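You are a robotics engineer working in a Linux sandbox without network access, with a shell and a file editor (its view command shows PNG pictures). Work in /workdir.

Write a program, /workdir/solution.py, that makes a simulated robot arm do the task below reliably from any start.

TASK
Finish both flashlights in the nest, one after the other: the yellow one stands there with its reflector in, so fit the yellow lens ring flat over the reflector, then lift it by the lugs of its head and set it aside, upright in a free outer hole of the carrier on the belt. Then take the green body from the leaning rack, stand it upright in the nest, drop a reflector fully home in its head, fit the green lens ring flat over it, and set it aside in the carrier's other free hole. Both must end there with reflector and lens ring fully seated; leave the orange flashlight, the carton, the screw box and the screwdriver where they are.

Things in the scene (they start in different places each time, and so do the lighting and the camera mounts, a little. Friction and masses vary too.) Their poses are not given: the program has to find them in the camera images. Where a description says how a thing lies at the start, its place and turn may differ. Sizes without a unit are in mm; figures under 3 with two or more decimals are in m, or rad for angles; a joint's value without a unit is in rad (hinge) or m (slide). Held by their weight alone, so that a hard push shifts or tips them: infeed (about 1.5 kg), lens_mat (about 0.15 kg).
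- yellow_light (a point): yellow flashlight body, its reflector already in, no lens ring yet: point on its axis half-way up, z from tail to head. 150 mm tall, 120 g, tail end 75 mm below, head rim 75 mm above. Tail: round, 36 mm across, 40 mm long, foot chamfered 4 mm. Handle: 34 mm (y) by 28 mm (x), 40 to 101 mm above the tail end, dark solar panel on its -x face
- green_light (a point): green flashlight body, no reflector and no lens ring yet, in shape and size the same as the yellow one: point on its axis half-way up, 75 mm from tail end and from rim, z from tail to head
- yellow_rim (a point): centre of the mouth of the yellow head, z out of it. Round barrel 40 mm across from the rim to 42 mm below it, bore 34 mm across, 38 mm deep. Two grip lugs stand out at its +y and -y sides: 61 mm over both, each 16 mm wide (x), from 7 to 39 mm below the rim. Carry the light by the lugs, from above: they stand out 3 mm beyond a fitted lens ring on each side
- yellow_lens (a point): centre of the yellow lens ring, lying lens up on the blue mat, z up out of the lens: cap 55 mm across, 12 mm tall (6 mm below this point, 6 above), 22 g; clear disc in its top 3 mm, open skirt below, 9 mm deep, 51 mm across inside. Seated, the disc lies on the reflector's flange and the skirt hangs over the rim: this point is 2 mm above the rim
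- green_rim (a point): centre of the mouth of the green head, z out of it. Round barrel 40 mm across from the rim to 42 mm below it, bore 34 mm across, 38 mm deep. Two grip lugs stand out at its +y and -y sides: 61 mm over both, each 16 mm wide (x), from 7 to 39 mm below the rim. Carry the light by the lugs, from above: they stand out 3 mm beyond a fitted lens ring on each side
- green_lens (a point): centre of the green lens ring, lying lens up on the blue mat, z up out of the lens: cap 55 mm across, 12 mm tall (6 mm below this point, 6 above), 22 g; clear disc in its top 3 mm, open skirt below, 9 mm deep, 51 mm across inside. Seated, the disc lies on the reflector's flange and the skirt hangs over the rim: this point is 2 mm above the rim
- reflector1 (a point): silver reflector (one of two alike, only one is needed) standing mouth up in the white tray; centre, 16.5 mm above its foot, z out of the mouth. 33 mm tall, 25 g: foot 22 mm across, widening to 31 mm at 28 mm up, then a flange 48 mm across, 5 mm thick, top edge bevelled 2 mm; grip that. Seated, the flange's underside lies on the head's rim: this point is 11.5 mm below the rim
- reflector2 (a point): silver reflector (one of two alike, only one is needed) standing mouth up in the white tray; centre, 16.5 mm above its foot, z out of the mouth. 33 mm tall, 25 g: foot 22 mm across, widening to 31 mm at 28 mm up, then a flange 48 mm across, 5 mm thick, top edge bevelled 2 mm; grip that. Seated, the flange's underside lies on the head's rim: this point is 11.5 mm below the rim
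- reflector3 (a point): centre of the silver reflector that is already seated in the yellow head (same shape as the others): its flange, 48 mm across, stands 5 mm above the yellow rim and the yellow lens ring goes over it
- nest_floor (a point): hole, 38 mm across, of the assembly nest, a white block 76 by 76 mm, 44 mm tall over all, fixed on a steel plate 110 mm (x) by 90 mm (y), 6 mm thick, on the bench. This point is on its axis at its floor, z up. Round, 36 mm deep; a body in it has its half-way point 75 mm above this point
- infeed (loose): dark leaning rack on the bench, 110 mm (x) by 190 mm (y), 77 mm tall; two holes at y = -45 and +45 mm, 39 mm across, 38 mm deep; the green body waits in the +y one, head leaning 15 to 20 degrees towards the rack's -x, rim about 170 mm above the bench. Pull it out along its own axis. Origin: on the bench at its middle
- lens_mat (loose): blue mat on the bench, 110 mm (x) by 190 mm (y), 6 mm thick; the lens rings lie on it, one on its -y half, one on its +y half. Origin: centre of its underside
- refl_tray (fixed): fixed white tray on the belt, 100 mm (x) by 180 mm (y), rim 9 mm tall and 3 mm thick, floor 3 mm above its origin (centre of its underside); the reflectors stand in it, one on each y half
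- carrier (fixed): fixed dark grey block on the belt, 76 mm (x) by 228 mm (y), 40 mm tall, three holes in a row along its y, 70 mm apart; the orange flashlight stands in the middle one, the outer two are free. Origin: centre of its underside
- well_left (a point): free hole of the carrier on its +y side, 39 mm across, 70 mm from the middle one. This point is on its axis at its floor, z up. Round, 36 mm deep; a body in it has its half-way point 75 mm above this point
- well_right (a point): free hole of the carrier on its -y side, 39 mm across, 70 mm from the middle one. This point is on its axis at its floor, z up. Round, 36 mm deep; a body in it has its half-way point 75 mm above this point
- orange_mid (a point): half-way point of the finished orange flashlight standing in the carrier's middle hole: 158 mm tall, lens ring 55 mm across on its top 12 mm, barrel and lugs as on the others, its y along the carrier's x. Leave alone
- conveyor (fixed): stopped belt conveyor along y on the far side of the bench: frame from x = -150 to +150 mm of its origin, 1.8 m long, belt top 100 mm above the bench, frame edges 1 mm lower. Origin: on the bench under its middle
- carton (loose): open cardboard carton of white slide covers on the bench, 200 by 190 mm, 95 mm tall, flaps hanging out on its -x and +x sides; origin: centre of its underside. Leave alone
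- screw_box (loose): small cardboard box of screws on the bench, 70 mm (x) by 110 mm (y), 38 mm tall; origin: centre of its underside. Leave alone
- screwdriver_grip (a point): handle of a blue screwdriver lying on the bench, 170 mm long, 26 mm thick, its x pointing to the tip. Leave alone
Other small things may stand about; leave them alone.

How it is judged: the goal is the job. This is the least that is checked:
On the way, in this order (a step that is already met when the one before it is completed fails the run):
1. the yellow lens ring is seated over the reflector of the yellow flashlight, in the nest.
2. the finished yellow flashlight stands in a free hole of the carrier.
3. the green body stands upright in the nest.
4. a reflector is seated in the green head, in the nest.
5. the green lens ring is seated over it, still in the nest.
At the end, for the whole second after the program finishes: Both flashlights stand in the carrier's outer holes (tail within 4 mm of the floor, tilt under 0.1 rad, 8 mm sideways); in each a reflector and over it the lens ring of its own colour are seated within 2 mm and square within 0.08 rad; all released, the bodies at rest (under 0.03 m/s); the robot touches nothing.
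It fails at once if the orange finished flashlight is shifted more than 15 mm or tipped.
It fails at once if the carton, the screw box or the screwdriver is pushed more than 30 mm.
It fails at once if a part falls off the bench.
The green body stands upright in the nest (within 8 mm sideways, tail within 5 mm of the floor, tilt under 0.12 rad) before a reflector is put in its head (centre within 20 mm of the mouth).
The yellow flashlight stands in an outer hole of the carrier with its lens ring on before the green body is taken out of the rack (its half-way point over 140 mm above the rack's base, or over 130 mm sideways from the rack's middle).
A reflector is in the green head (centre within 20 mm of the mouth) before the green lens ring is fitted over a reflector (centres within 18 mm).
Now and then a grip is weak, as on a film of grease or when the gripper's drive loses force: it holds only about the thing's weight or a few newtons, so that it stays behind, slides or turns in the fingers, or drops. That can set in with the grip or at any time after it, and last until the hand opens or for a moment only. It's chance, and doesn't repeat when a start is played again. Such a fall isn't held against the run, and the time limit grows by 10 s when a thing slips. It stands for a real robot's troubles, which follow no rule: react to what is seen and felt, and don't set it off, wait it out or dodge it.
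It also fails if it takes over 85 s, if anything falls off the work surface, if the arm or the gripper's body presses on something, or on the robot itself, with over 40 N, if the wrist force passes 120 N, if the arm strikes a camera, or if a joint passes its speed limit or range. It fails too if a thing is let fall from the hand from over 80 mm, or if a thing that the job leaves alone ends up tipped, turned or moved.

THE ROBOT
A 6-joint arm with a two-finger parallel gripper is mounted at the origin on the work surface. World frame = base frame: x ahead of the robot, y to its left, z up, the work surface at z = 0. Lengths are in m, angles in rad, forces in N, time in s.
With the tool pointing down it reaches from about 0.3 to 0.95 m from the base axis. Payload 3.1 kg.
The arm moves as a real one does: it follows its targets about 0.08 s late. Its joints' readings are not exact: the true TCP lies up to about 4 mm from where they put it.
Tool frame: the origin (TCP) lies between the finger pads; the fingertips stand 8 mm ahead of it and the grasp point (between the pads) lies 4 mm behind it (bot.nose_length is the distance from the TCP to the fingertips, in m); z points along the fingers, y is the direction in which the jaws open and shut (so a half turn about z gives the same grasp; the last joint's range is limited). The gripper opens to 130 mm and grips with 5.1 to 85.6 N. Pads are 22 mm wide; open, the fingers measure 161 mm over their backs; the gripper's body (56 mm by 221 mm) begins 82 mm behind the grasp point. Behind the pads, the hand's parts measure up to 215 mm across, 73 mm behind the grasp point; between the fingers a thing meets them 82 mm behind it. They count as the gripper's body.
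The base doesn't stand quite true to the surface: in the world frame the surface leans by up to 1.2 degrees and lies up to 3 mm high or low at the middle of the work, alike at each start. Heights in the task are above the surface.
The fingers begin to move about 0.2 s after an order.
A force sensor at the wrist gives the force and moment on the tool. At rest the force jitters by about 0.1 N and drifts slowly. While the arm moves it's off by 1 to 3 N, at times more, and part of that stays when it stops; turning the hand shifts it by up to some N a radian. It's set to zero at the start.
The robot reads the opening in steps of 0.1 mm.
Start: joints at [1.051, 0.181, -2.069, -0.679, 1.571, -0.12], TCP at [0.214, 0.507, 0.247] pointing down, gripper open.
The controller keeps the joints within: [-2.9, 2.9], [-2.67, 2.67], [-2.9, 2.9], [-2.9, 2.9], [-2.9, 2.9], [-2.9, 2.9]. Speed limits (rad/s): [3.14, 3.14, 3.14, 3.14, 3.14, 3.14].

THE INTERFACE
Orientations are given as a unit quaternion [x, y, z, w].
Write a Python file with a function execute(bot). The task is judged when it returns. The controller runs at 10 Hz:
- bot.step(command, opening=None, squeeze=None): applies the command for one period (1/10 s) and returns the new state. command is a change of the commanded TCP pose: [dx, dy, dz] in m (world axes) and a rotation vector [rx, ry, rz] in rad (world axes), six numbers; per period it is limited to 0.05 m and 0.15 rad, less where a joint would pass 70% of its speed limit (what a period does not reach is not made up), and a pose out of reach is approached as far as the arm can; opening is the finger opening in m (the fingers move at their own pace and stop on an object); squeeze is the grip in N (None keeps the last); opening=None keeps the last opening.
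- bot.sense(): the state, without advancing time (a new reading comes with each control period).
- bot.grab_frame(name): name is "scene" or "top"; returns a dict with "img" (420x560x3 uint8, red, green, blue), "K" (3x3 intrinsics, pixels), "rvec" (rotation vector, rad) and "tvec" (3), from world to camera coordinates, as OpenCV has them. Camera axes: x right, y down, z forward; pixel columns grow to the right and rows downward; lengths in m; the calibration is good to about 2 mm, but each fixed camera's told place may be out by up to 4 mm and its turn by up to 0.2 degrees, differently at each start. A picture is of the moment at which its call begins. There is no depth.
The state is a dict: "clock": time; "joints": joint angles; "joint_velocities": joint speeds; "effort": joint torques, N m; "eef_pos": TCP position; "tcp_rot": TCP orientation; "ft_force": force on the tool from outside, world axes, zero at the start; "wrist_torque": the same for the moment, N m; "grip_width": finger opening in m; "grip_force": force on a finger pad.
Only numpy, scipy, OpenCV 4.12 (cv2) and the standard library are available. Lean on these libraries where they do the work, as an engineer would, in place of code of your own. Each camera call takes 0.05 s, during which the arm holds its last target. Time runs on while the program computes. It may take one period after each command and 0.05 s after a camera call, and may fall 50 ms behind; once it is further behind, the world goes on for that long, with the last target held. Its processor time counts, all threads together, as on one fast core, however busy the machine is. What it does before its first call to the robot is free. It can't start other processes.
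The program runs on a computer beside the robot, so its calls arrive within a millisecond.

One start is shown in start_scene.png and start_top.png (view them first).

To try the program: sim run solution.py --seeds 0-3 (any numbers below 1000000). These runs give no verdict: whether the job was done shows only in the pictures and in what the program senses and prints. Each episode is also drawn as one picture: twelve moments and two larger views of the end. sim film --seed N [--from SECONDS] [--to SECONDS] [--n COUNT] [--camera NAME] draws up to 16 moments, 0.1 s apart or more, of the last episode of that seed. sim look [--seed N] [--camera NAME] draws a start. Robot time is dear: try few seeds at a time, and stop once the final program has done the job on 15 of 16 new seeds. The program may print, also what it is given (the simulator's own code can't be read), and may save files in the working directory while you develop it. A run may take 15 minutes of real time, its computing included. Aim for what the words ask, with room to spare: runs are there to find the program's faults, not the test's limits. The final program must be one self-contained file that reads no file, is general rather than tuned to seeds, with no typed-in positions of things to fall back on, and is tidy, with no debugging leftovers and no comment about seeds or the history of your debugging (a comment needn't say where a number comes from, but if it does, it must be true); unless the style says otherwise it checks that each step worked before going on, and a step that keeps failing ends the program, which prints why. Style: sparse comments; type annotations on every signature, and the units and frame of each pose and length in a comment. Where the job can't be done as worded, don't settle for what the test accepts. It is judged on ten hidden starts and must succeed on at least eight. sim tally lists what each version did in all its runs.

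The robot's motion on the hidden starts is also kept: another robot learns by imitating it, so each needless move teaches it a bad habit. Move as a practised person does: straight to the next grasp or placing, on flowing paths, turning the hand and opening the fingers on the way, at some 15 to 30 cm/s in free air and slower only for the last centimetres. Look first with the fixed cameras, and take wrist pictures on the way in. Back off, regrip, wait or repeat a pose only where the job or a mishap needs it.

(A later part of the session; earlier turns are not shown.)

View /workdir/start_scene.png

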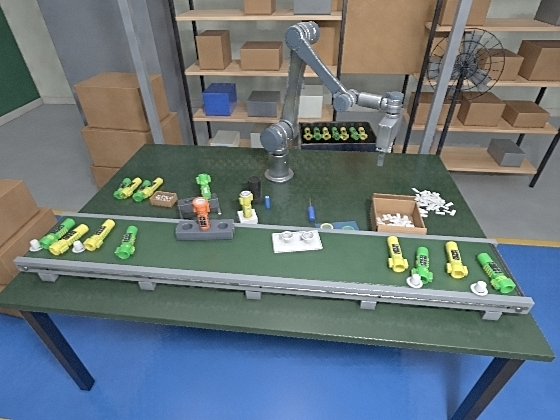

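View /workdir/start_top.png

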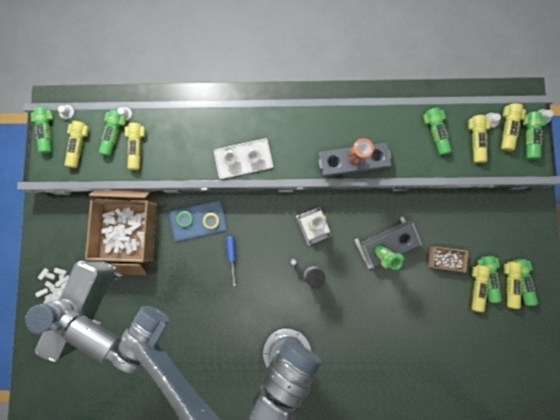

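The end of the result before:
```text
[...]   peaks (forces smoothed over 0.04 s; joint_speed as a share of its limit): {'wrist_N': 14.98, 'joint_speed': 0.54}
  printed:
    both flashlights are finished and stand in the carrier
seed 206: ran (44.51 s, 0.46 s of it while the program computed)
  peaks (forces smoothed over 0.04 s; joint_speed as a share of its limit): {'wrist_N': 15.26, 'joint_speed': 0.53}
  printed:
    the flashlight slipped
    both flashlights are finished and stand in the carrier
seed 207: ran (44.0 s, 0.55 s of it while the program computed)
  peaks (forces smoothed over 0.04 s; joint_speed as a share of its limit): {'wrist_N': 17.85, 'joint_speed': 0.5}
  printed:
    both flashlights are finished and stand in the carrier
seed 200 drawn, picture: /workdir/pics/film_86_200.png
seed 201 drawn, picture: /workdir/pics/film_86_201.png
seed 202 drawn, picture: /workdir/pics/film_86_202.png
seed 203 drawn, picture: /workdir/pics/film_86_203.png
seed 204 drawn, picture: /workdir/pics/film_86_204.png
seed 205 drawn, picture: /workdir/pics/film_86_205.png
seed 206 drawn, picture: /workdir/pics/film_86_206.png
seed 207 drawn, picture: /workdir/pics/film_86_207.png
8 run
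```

```bash
cd /workdir && sim run solution.py --seeds 208-215
```

View /workdir/pics/film_86_200.png

```text
seed 208: ran (42.02 s, 0.67 s of it while the program computed)
  peaks (forces smoothed over 0.04 s; joint_speed as a share of its limit): {'wrist_N': 18.68, 'joint_speed': 0.4}
  printed:
    both flashlights are finished and stand in the carrier
seed 209: ran (45.79 s, 0.74 s of it while the program computed)
  peaks (forces smoothed over 0.04 s; joint_speed as a share of its limit): {'wrist_N': 22.64, 'joint_speed': 0.45}
  printed:
    the flashlight slipped
    both flashlights are finished and stand in the carrier
seed 210: ran (42.08 s, 0.73 s of it while the program computed)
  peaks (forces smoothed over 0.04 s; joint_speed as a share of its limit): {'wrist_N': 16.92, 'joint_speed': 0.4}
  printed:
    both flashlights are finished and stand in the carrier
seed 211: ran (43.79 s, 0.44 s of it while the program computed)
  peaks (forces smoothed over 0.04 s; joint_speed as a share of its limit): {'wrist_N': 17.96, 'joint_speed': 0.51}
  printed:
    both flashlights are finished and stand in the carrier
seed 212: ran (29.27 s, 0.62 s of it while the program computed)
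  peaks (forces smoothed over 0.04 s; joint_speed as a share of its limit): {'wrist_N': 12.98, 'joint_speed': 0.37}
  printed:
    stopped: the flashlight does not go in
seed 213: ran (45.32 s, 0.67 s of it while the program computed)
  peaks (forces smoothed over 0.04 s; joint_speed as a share of its limit): {'wrist_N': 11.01, 'joint_speed': 0.51}
  printed:
    both flashlights are finished and stand in the carrier
seed 214: ran (43.3 s, 0.75 s of it while the program computed)
  peaks (forces smoothed over 0.04 s; joint_speed as a share of its limit): {'wrist_N': 12.33, 'joint_speed': 0.48}
  printed:
    both flashlights are finished and stand in the carrier
seed 215: ran (43.48 s, 0.72 s of it while the program computed)
  peaks (forces smoothed over 0.04 s; joint_speed as a share of its limit): {'wrist_N': 10.2, 'joint_speed': 0.46}
  printed:
    both flashlights are finished and stand in the carrier
seed 208 drawn, picture: /workdir/pics/film_94_208.png
seed 209 drawn, picture: /workdir/pics/film_94_209.png
seed 210 drawn, picture: /workdir/pics/film_94_210.png
seed 211 drawn, picture: /workdir/pics/film_94_211.png
seed 212 drawn, picture: /workdir/pics/film_94_212.png
seed 213 drawn, picture: /workdir/pics/film_94_213.png
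seed 214 drawn, picture: /workdir/pics/film_94_214.png
seed 215 drawn, picture: /workdir/pics/film_94_215.png
8 run
```

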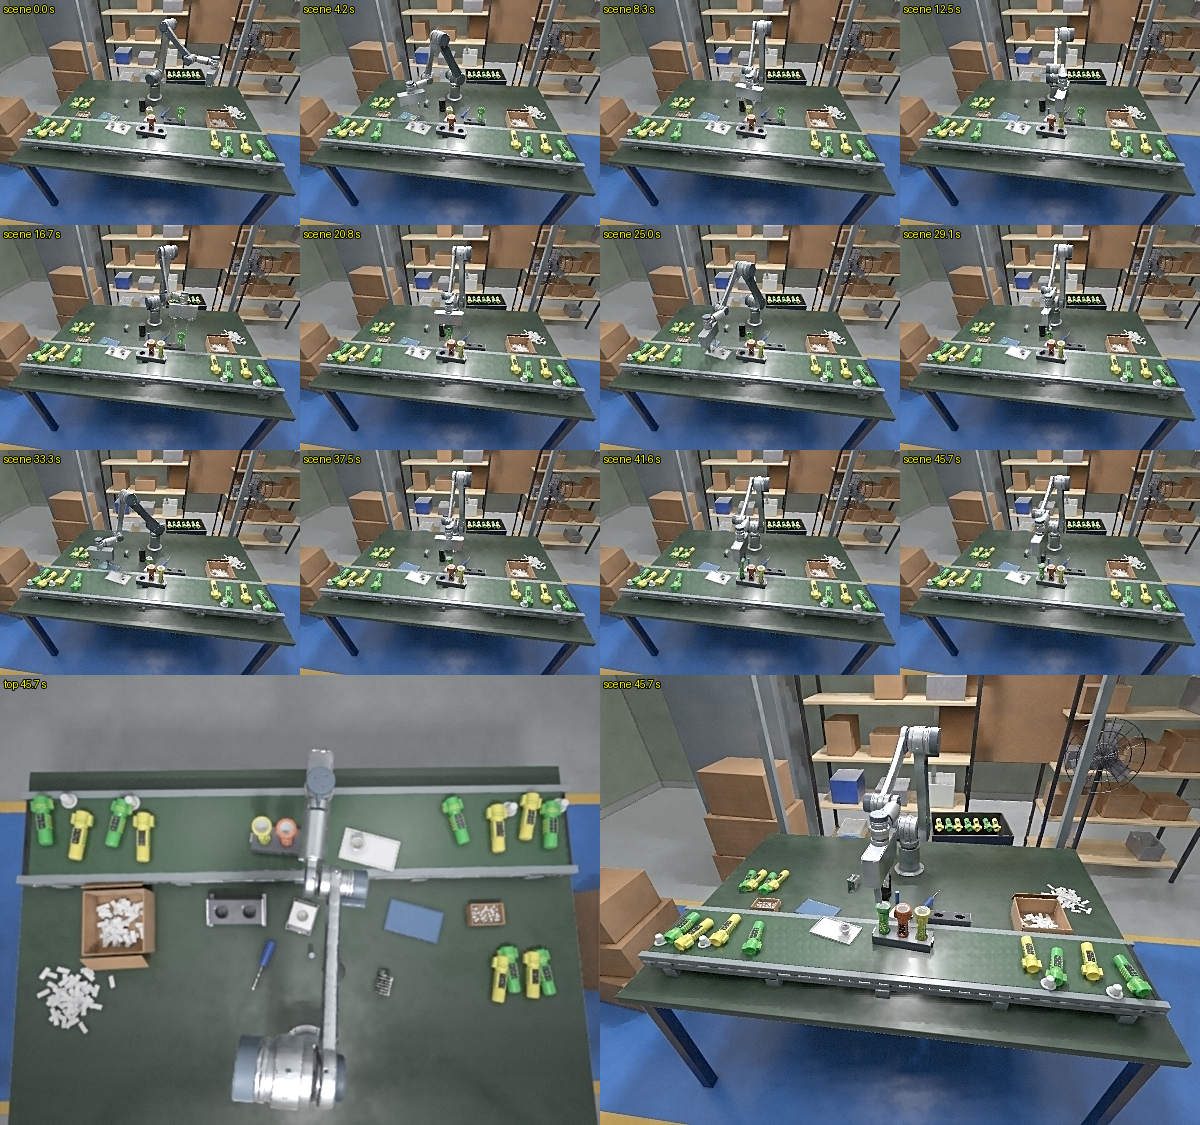

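View /workdir/pics/film_94_212.png

```bash
cd /workdir && python3 - <<'F'
import cv2,numpy as np,glob
t=[]
for s in range(200,216):
    im=cv2.imread(glob.glob(f'pics/film_*_{s}.png')[0]); c=im[675:,600:][190:310,200:420]
    c=cv2.resize(c,None,fx=2,fy=2,interpolation=cv2.INTER_CUBIC); cv2.putText(c,str(s),(3,18),0,0.6,(0,255,255),2); t.append(c)
cv2.imwrite('t.png',np.vstack([np.hstack(t[i:i+4]) for i in range(0,16,4)]))
F
sim tally | tail -3
```

View /workdir/t.png

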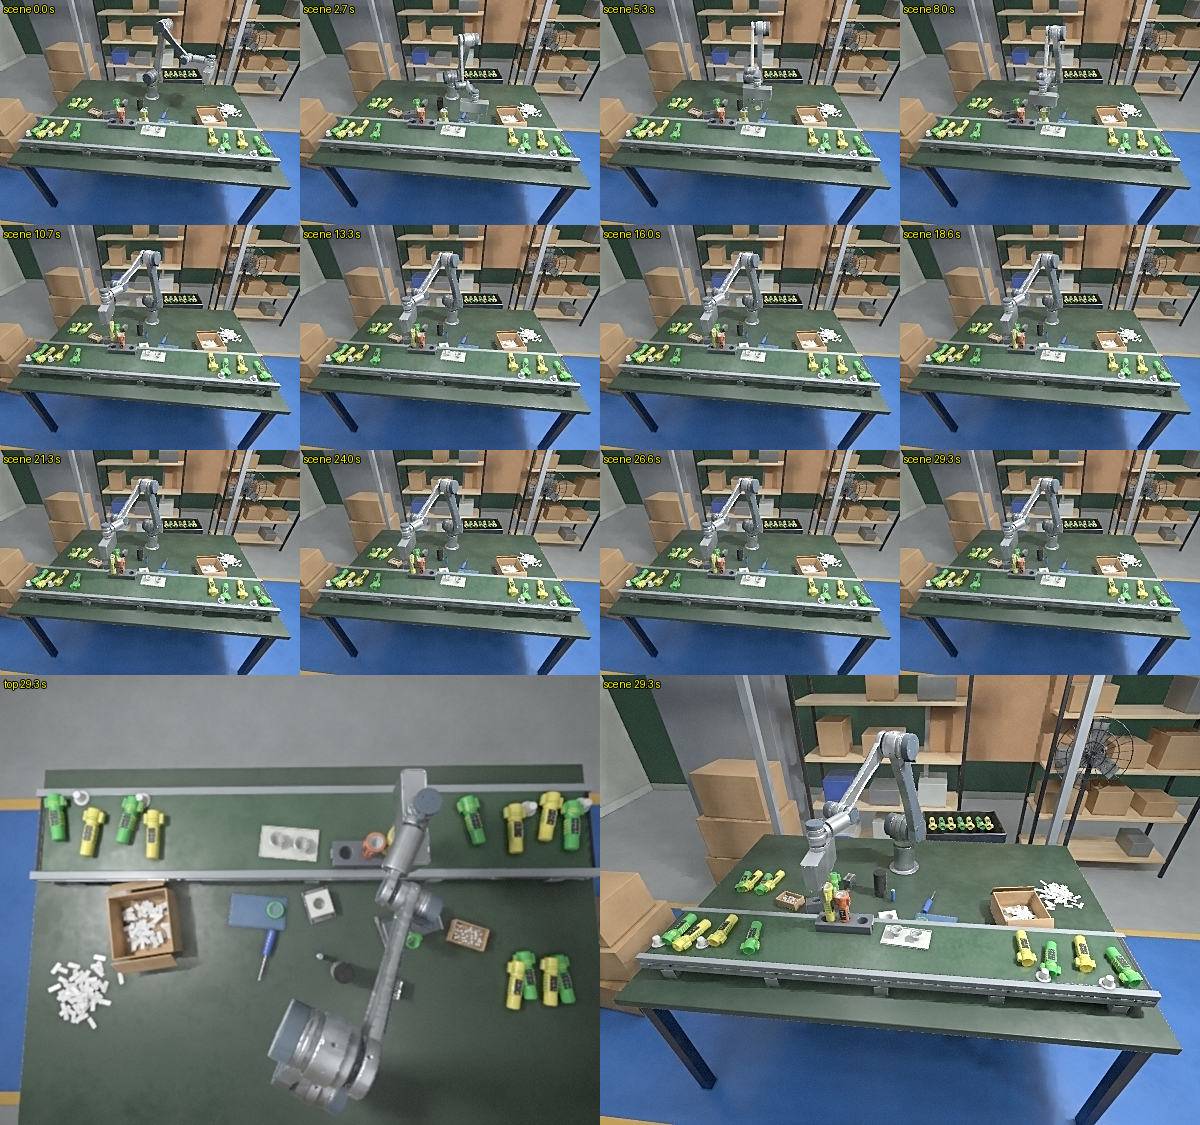

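```text
version 12, dev.py: 6 runs, on seeds 101-102,107-109,111; peak wrist force 19 N, highest fall 1 mm, largest shift of a thing to be left alone 1 mm
version 13, dev.py: 3 runs, on seeds 14-15,107; peak wrist force 16 N, highest fall 1 mm, largest shift of a thing to be left alone 0 mm
version 14, solution.py as it stands: 16 runs, on seeds 200-215; peak wrist force 23 N, highest fall 1 mm, largest shift of a thing to be left alone 1 mm
```

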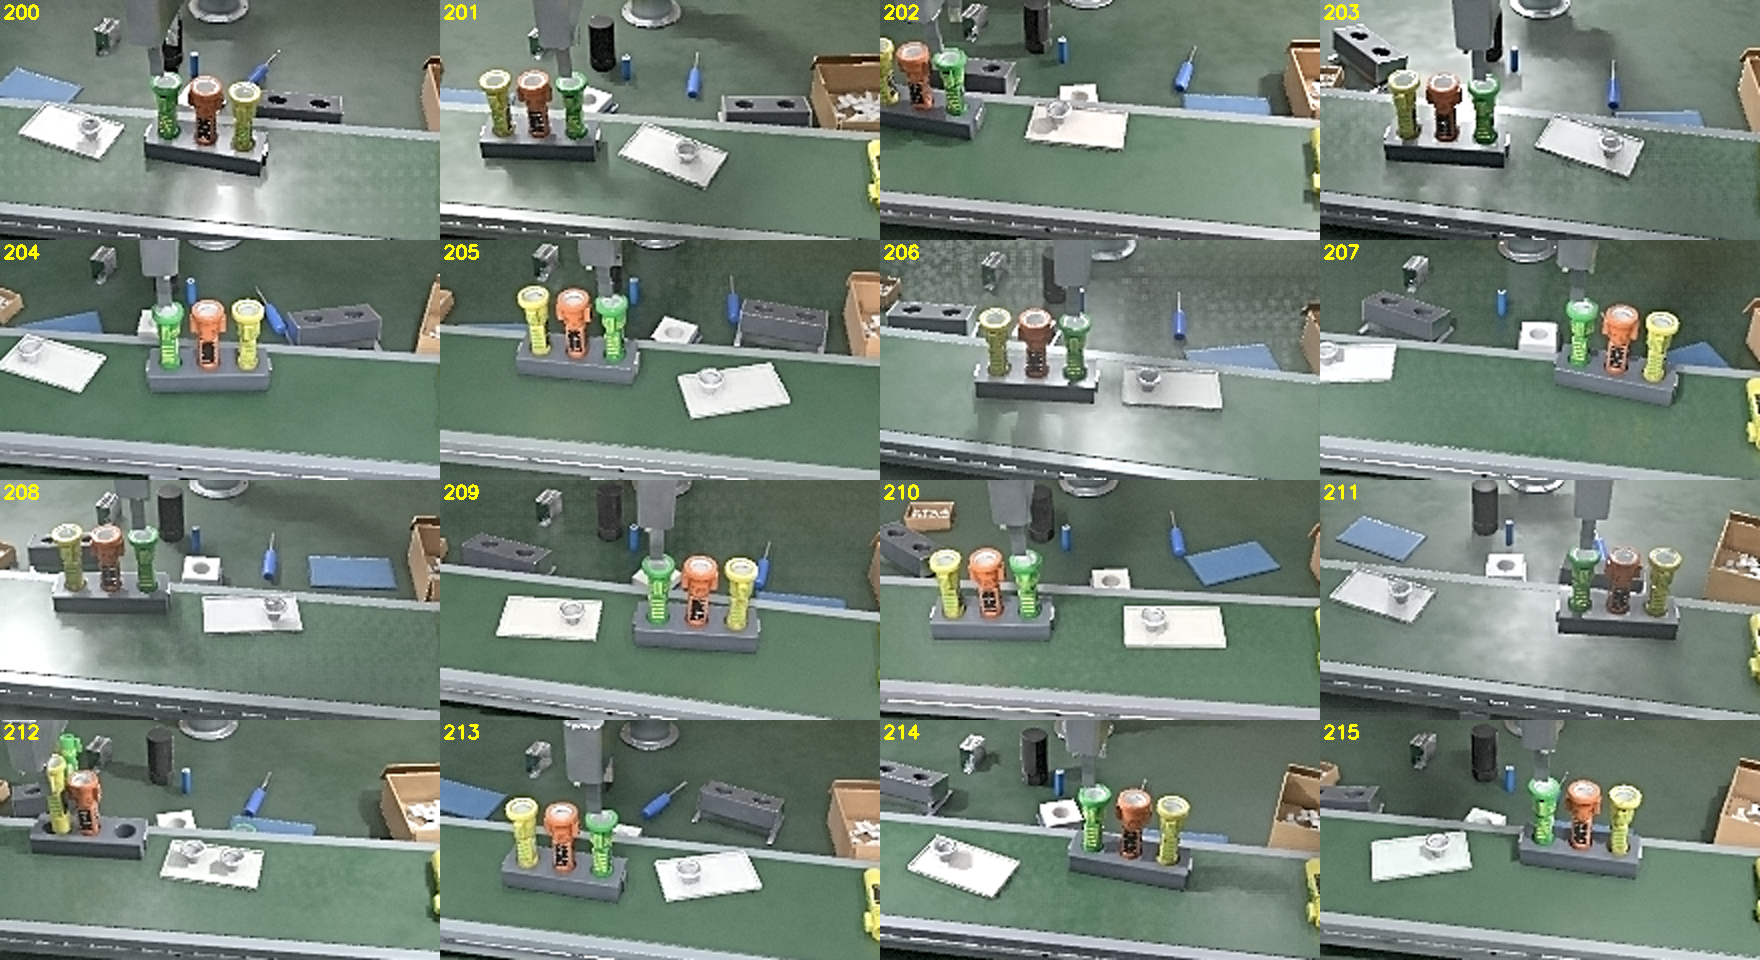

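```bash
cd /workdir && sim film --seed 212 --from 10 --to 17 --n 8 --camera scene; sim look --seed 212 --camera top; sim look --seed 212 --camera scene; cat lib.py | head -40
```

```text
picture: /workdir/pics/part_2_212.png
picture: /workdir/pics/look_2.png
picture: /workdir/pics/look_3.png
import pickle,cv2,numpy as np
from scipy.spatial.transform import Rotation as Rot
def load(i): return pickle.load(open(f'data/s{i}.pkl','rb'))
def avg(fr): return np.mean([f['img'] for f in fr],0)
def proj(f,P):
    R=Rot.from_rotvec(f['rvec']).as_matrix();c=np.asarray(P,float)@R.T+f['tvec'];u=c@f['K'].T
    return u[...,:2]/u[...,2:]
def back(f,uv,z):
    R=Rot.from_rotvec(f['rvec']).as_matrix();C=-R.T@f['tvec'];d=R.T@np.linalg.inv(f['K'])@np.r_[uv,1]
    return C+d*(z-C[2])/d[2]
```

View /workdir/pics/part_2_212.png

View /workdir/pics/look_2.png

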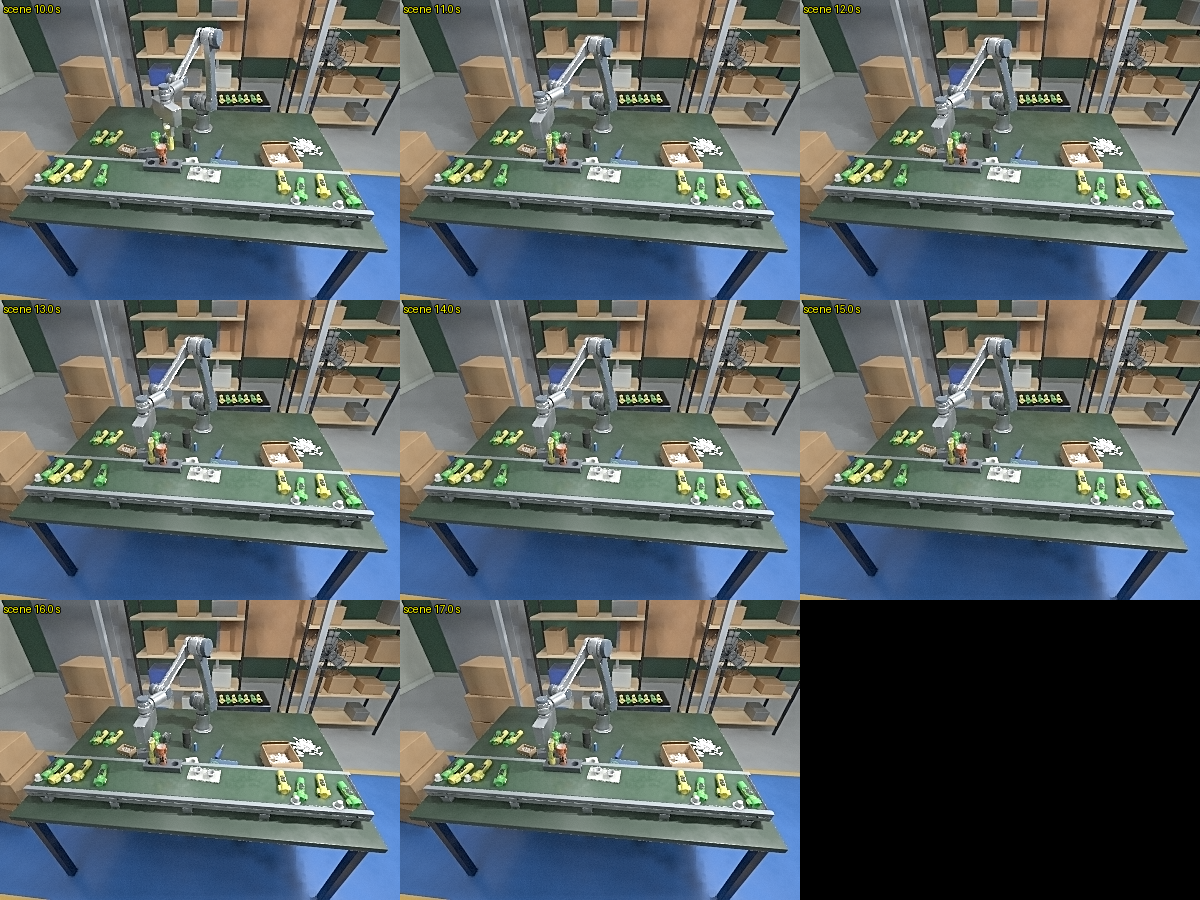

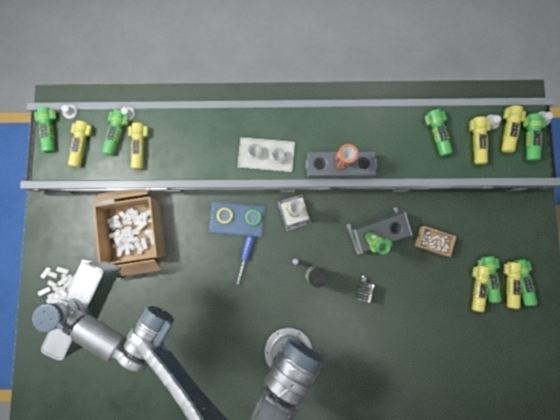

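```bash
cd /workdir && cat > ck2.py <<'F'
from lib import load
import cv2,numpy as np, solution as S
im=cv2.imread('pics/look_2.png')[...,::-1].copy(); print(im.shape)
t=[]
for i in range(8):
    d=load(i); f=d['top'][0] if isinstance(d,dict) else d[0][0]
    v=S.View([dict(f,img=im)])
    e=S.find_belt_edge(v); belt=S.WORK_AREA&(np.abs(S.GRID_X-e-0.15)<0.11)
    c=S.find_carrier(v,belt); w=S.placed(S.WELLS,c)+S.WELL_TOP*S.UP
    print(c.round(4), v.project(w).round(1).tolist())
    z=cv2.resize(im[135:190,295:390],None,fx=8,fy=8,interpolation=cv2.INTER_CUBIC)[...,::-1].copy()
    z=np.clip(z*1.6,0,255).astype(np.uint8)
    for s in S.CARRIER[2:5]+S.CARRIER[7:]:
        p=(v.project(S.placed(s,c))-[295,135]+.5)*8
        cv2.polylines(z,[cv2.convexHull(p.astype(np.int32))],True,(0,255,255),1)
    t.append(z)
cv2.imwrite('t.png',np.vstack([np.hstack(t[:2]),np.hstack(t[2:4])]))
F
python3 ck2.py
```

View /workdir/t.png

```text
(420, 560, 3)
[ 0.6261 -0.1971  0.0047] [[318.8, 163.6], [362.1, 163.2]]
[ 0.624  -0.1922 -0.0075] [[319.6, 163.8], [361.9, 163.3]]
[ 0.6377 -0.1963  0.0295] [[319.0, 163.6], [360.8, 163.3]]
[ 0.6168 -0.1701  0.0344] [[319.5, 163.1], [362.1, 162.6]]
[ 0.6352 -0.183   0.0234] [[319.9, 163.9], [362.2, 163.3]]
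[ 6.169e-01 -1.961e-01  1.000e-04] [[318.8, 163.6], [361.3, 163.1]]
[ 0.6365 -0.1982  0.0249] [[319.1, 163.3], [361.9, 162.8]]
[ 0.6288 -0.1711  0.036 ] [[319.4, 163.8], [362.5, 163.4]]
```

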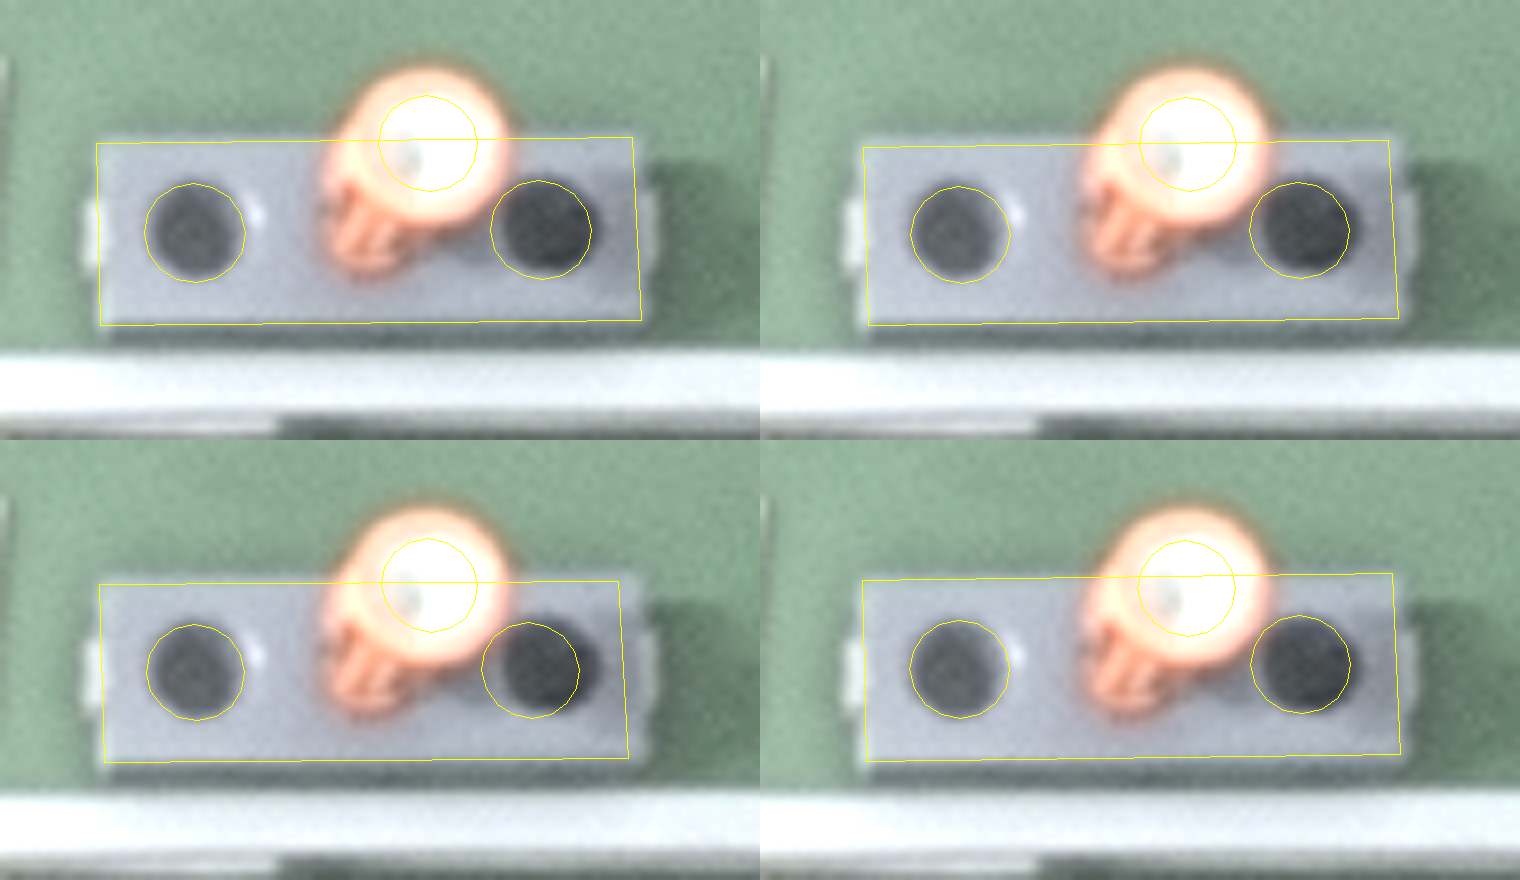

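```bash
cd /workdir && sim film --seed 212 --from 8.6 --to 11.6 --n 4 --camera scene; sim film --seed 212 --from 8.6 --to 11.6 --n 4 --camera top; python3 -c "
import cv2,glob
for f in sorted(glob.glob('pics/part_*_212.png')): print(f,cv2.imread(f).shape)"
```

```text
picture: /workdir/pics/part_3_212.png
picture: /workdir/pics/part_4_212.png
pics/part_2_212.png (900, 1200, 3)
pics/part_3_212.png (900, 1200, 3)
pics/part_4_212.png (900, 1200, 3)
```

View /workdir/pics/part_3_212.png

View /workdir/pics/part_4_212.png

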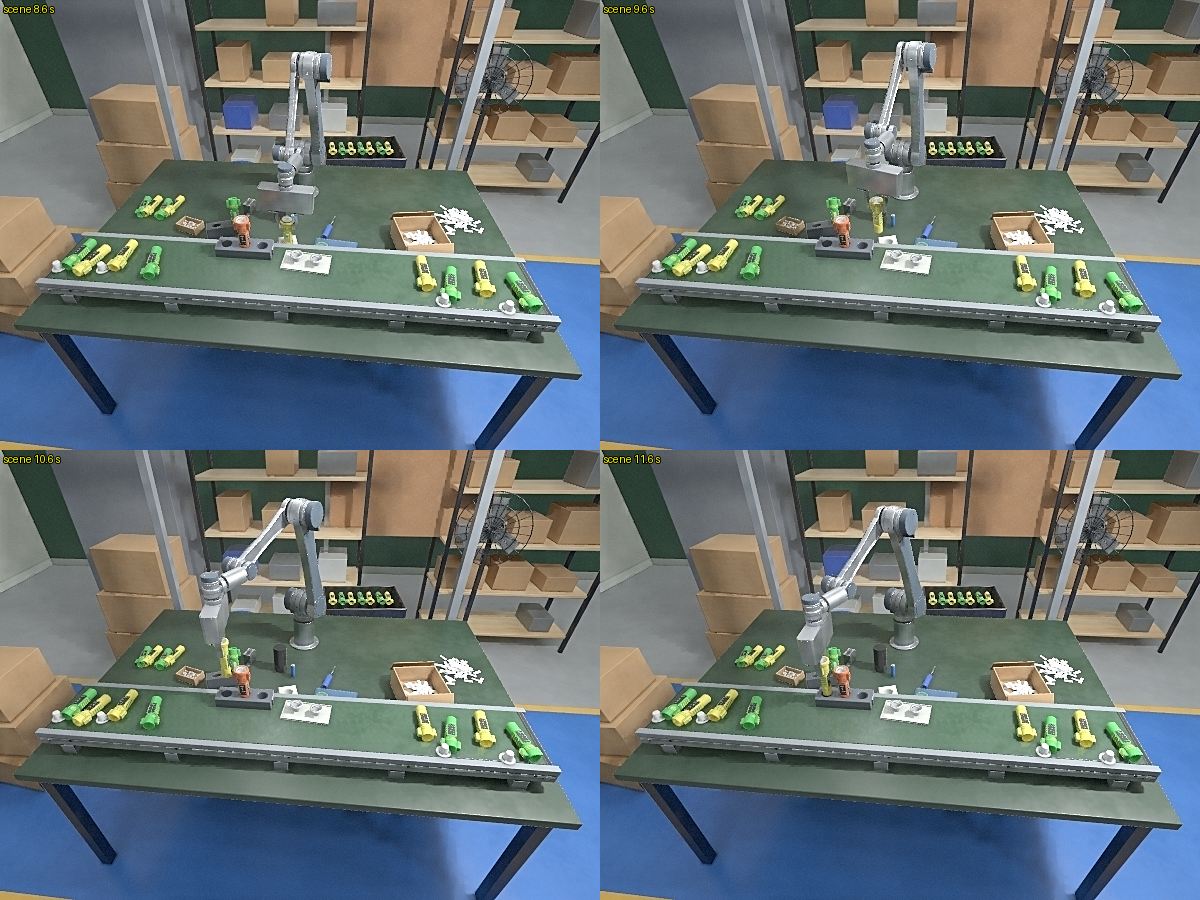

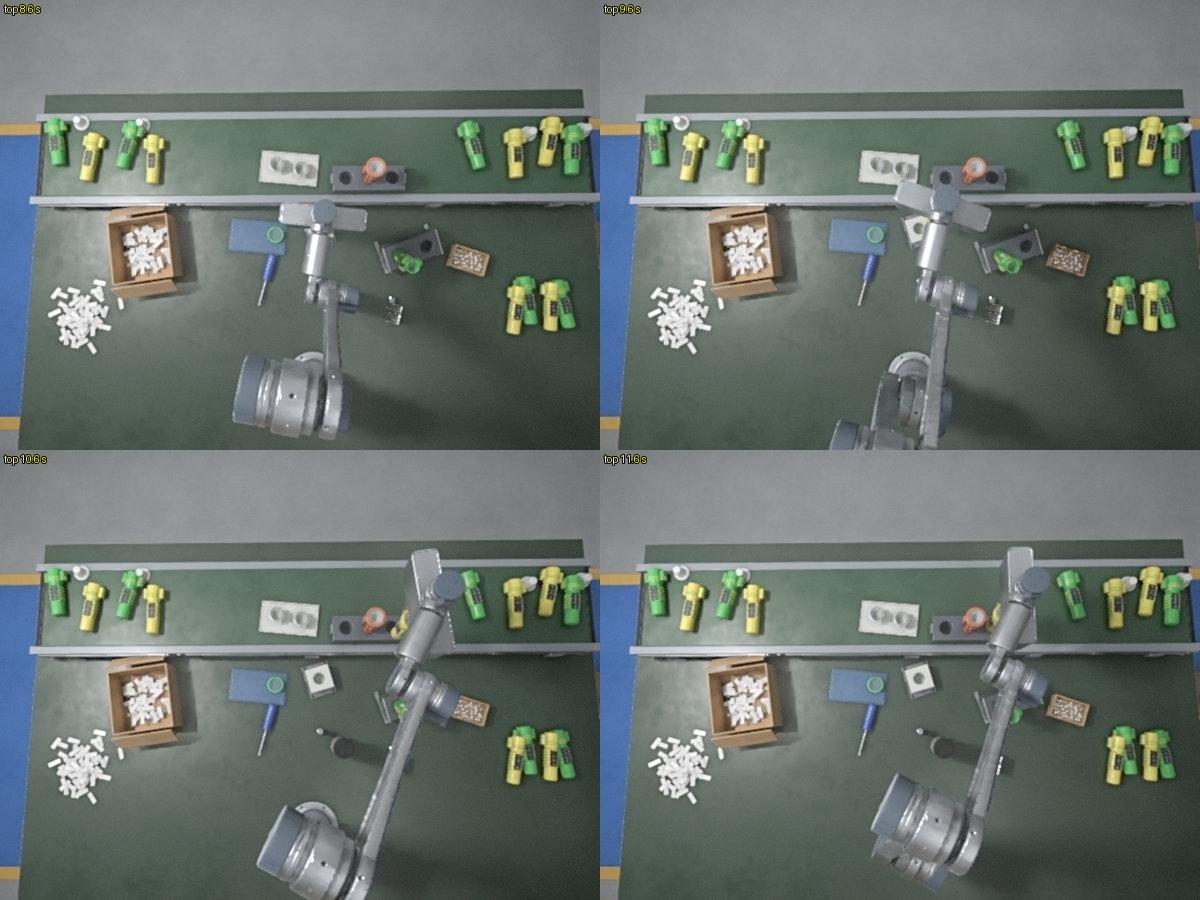

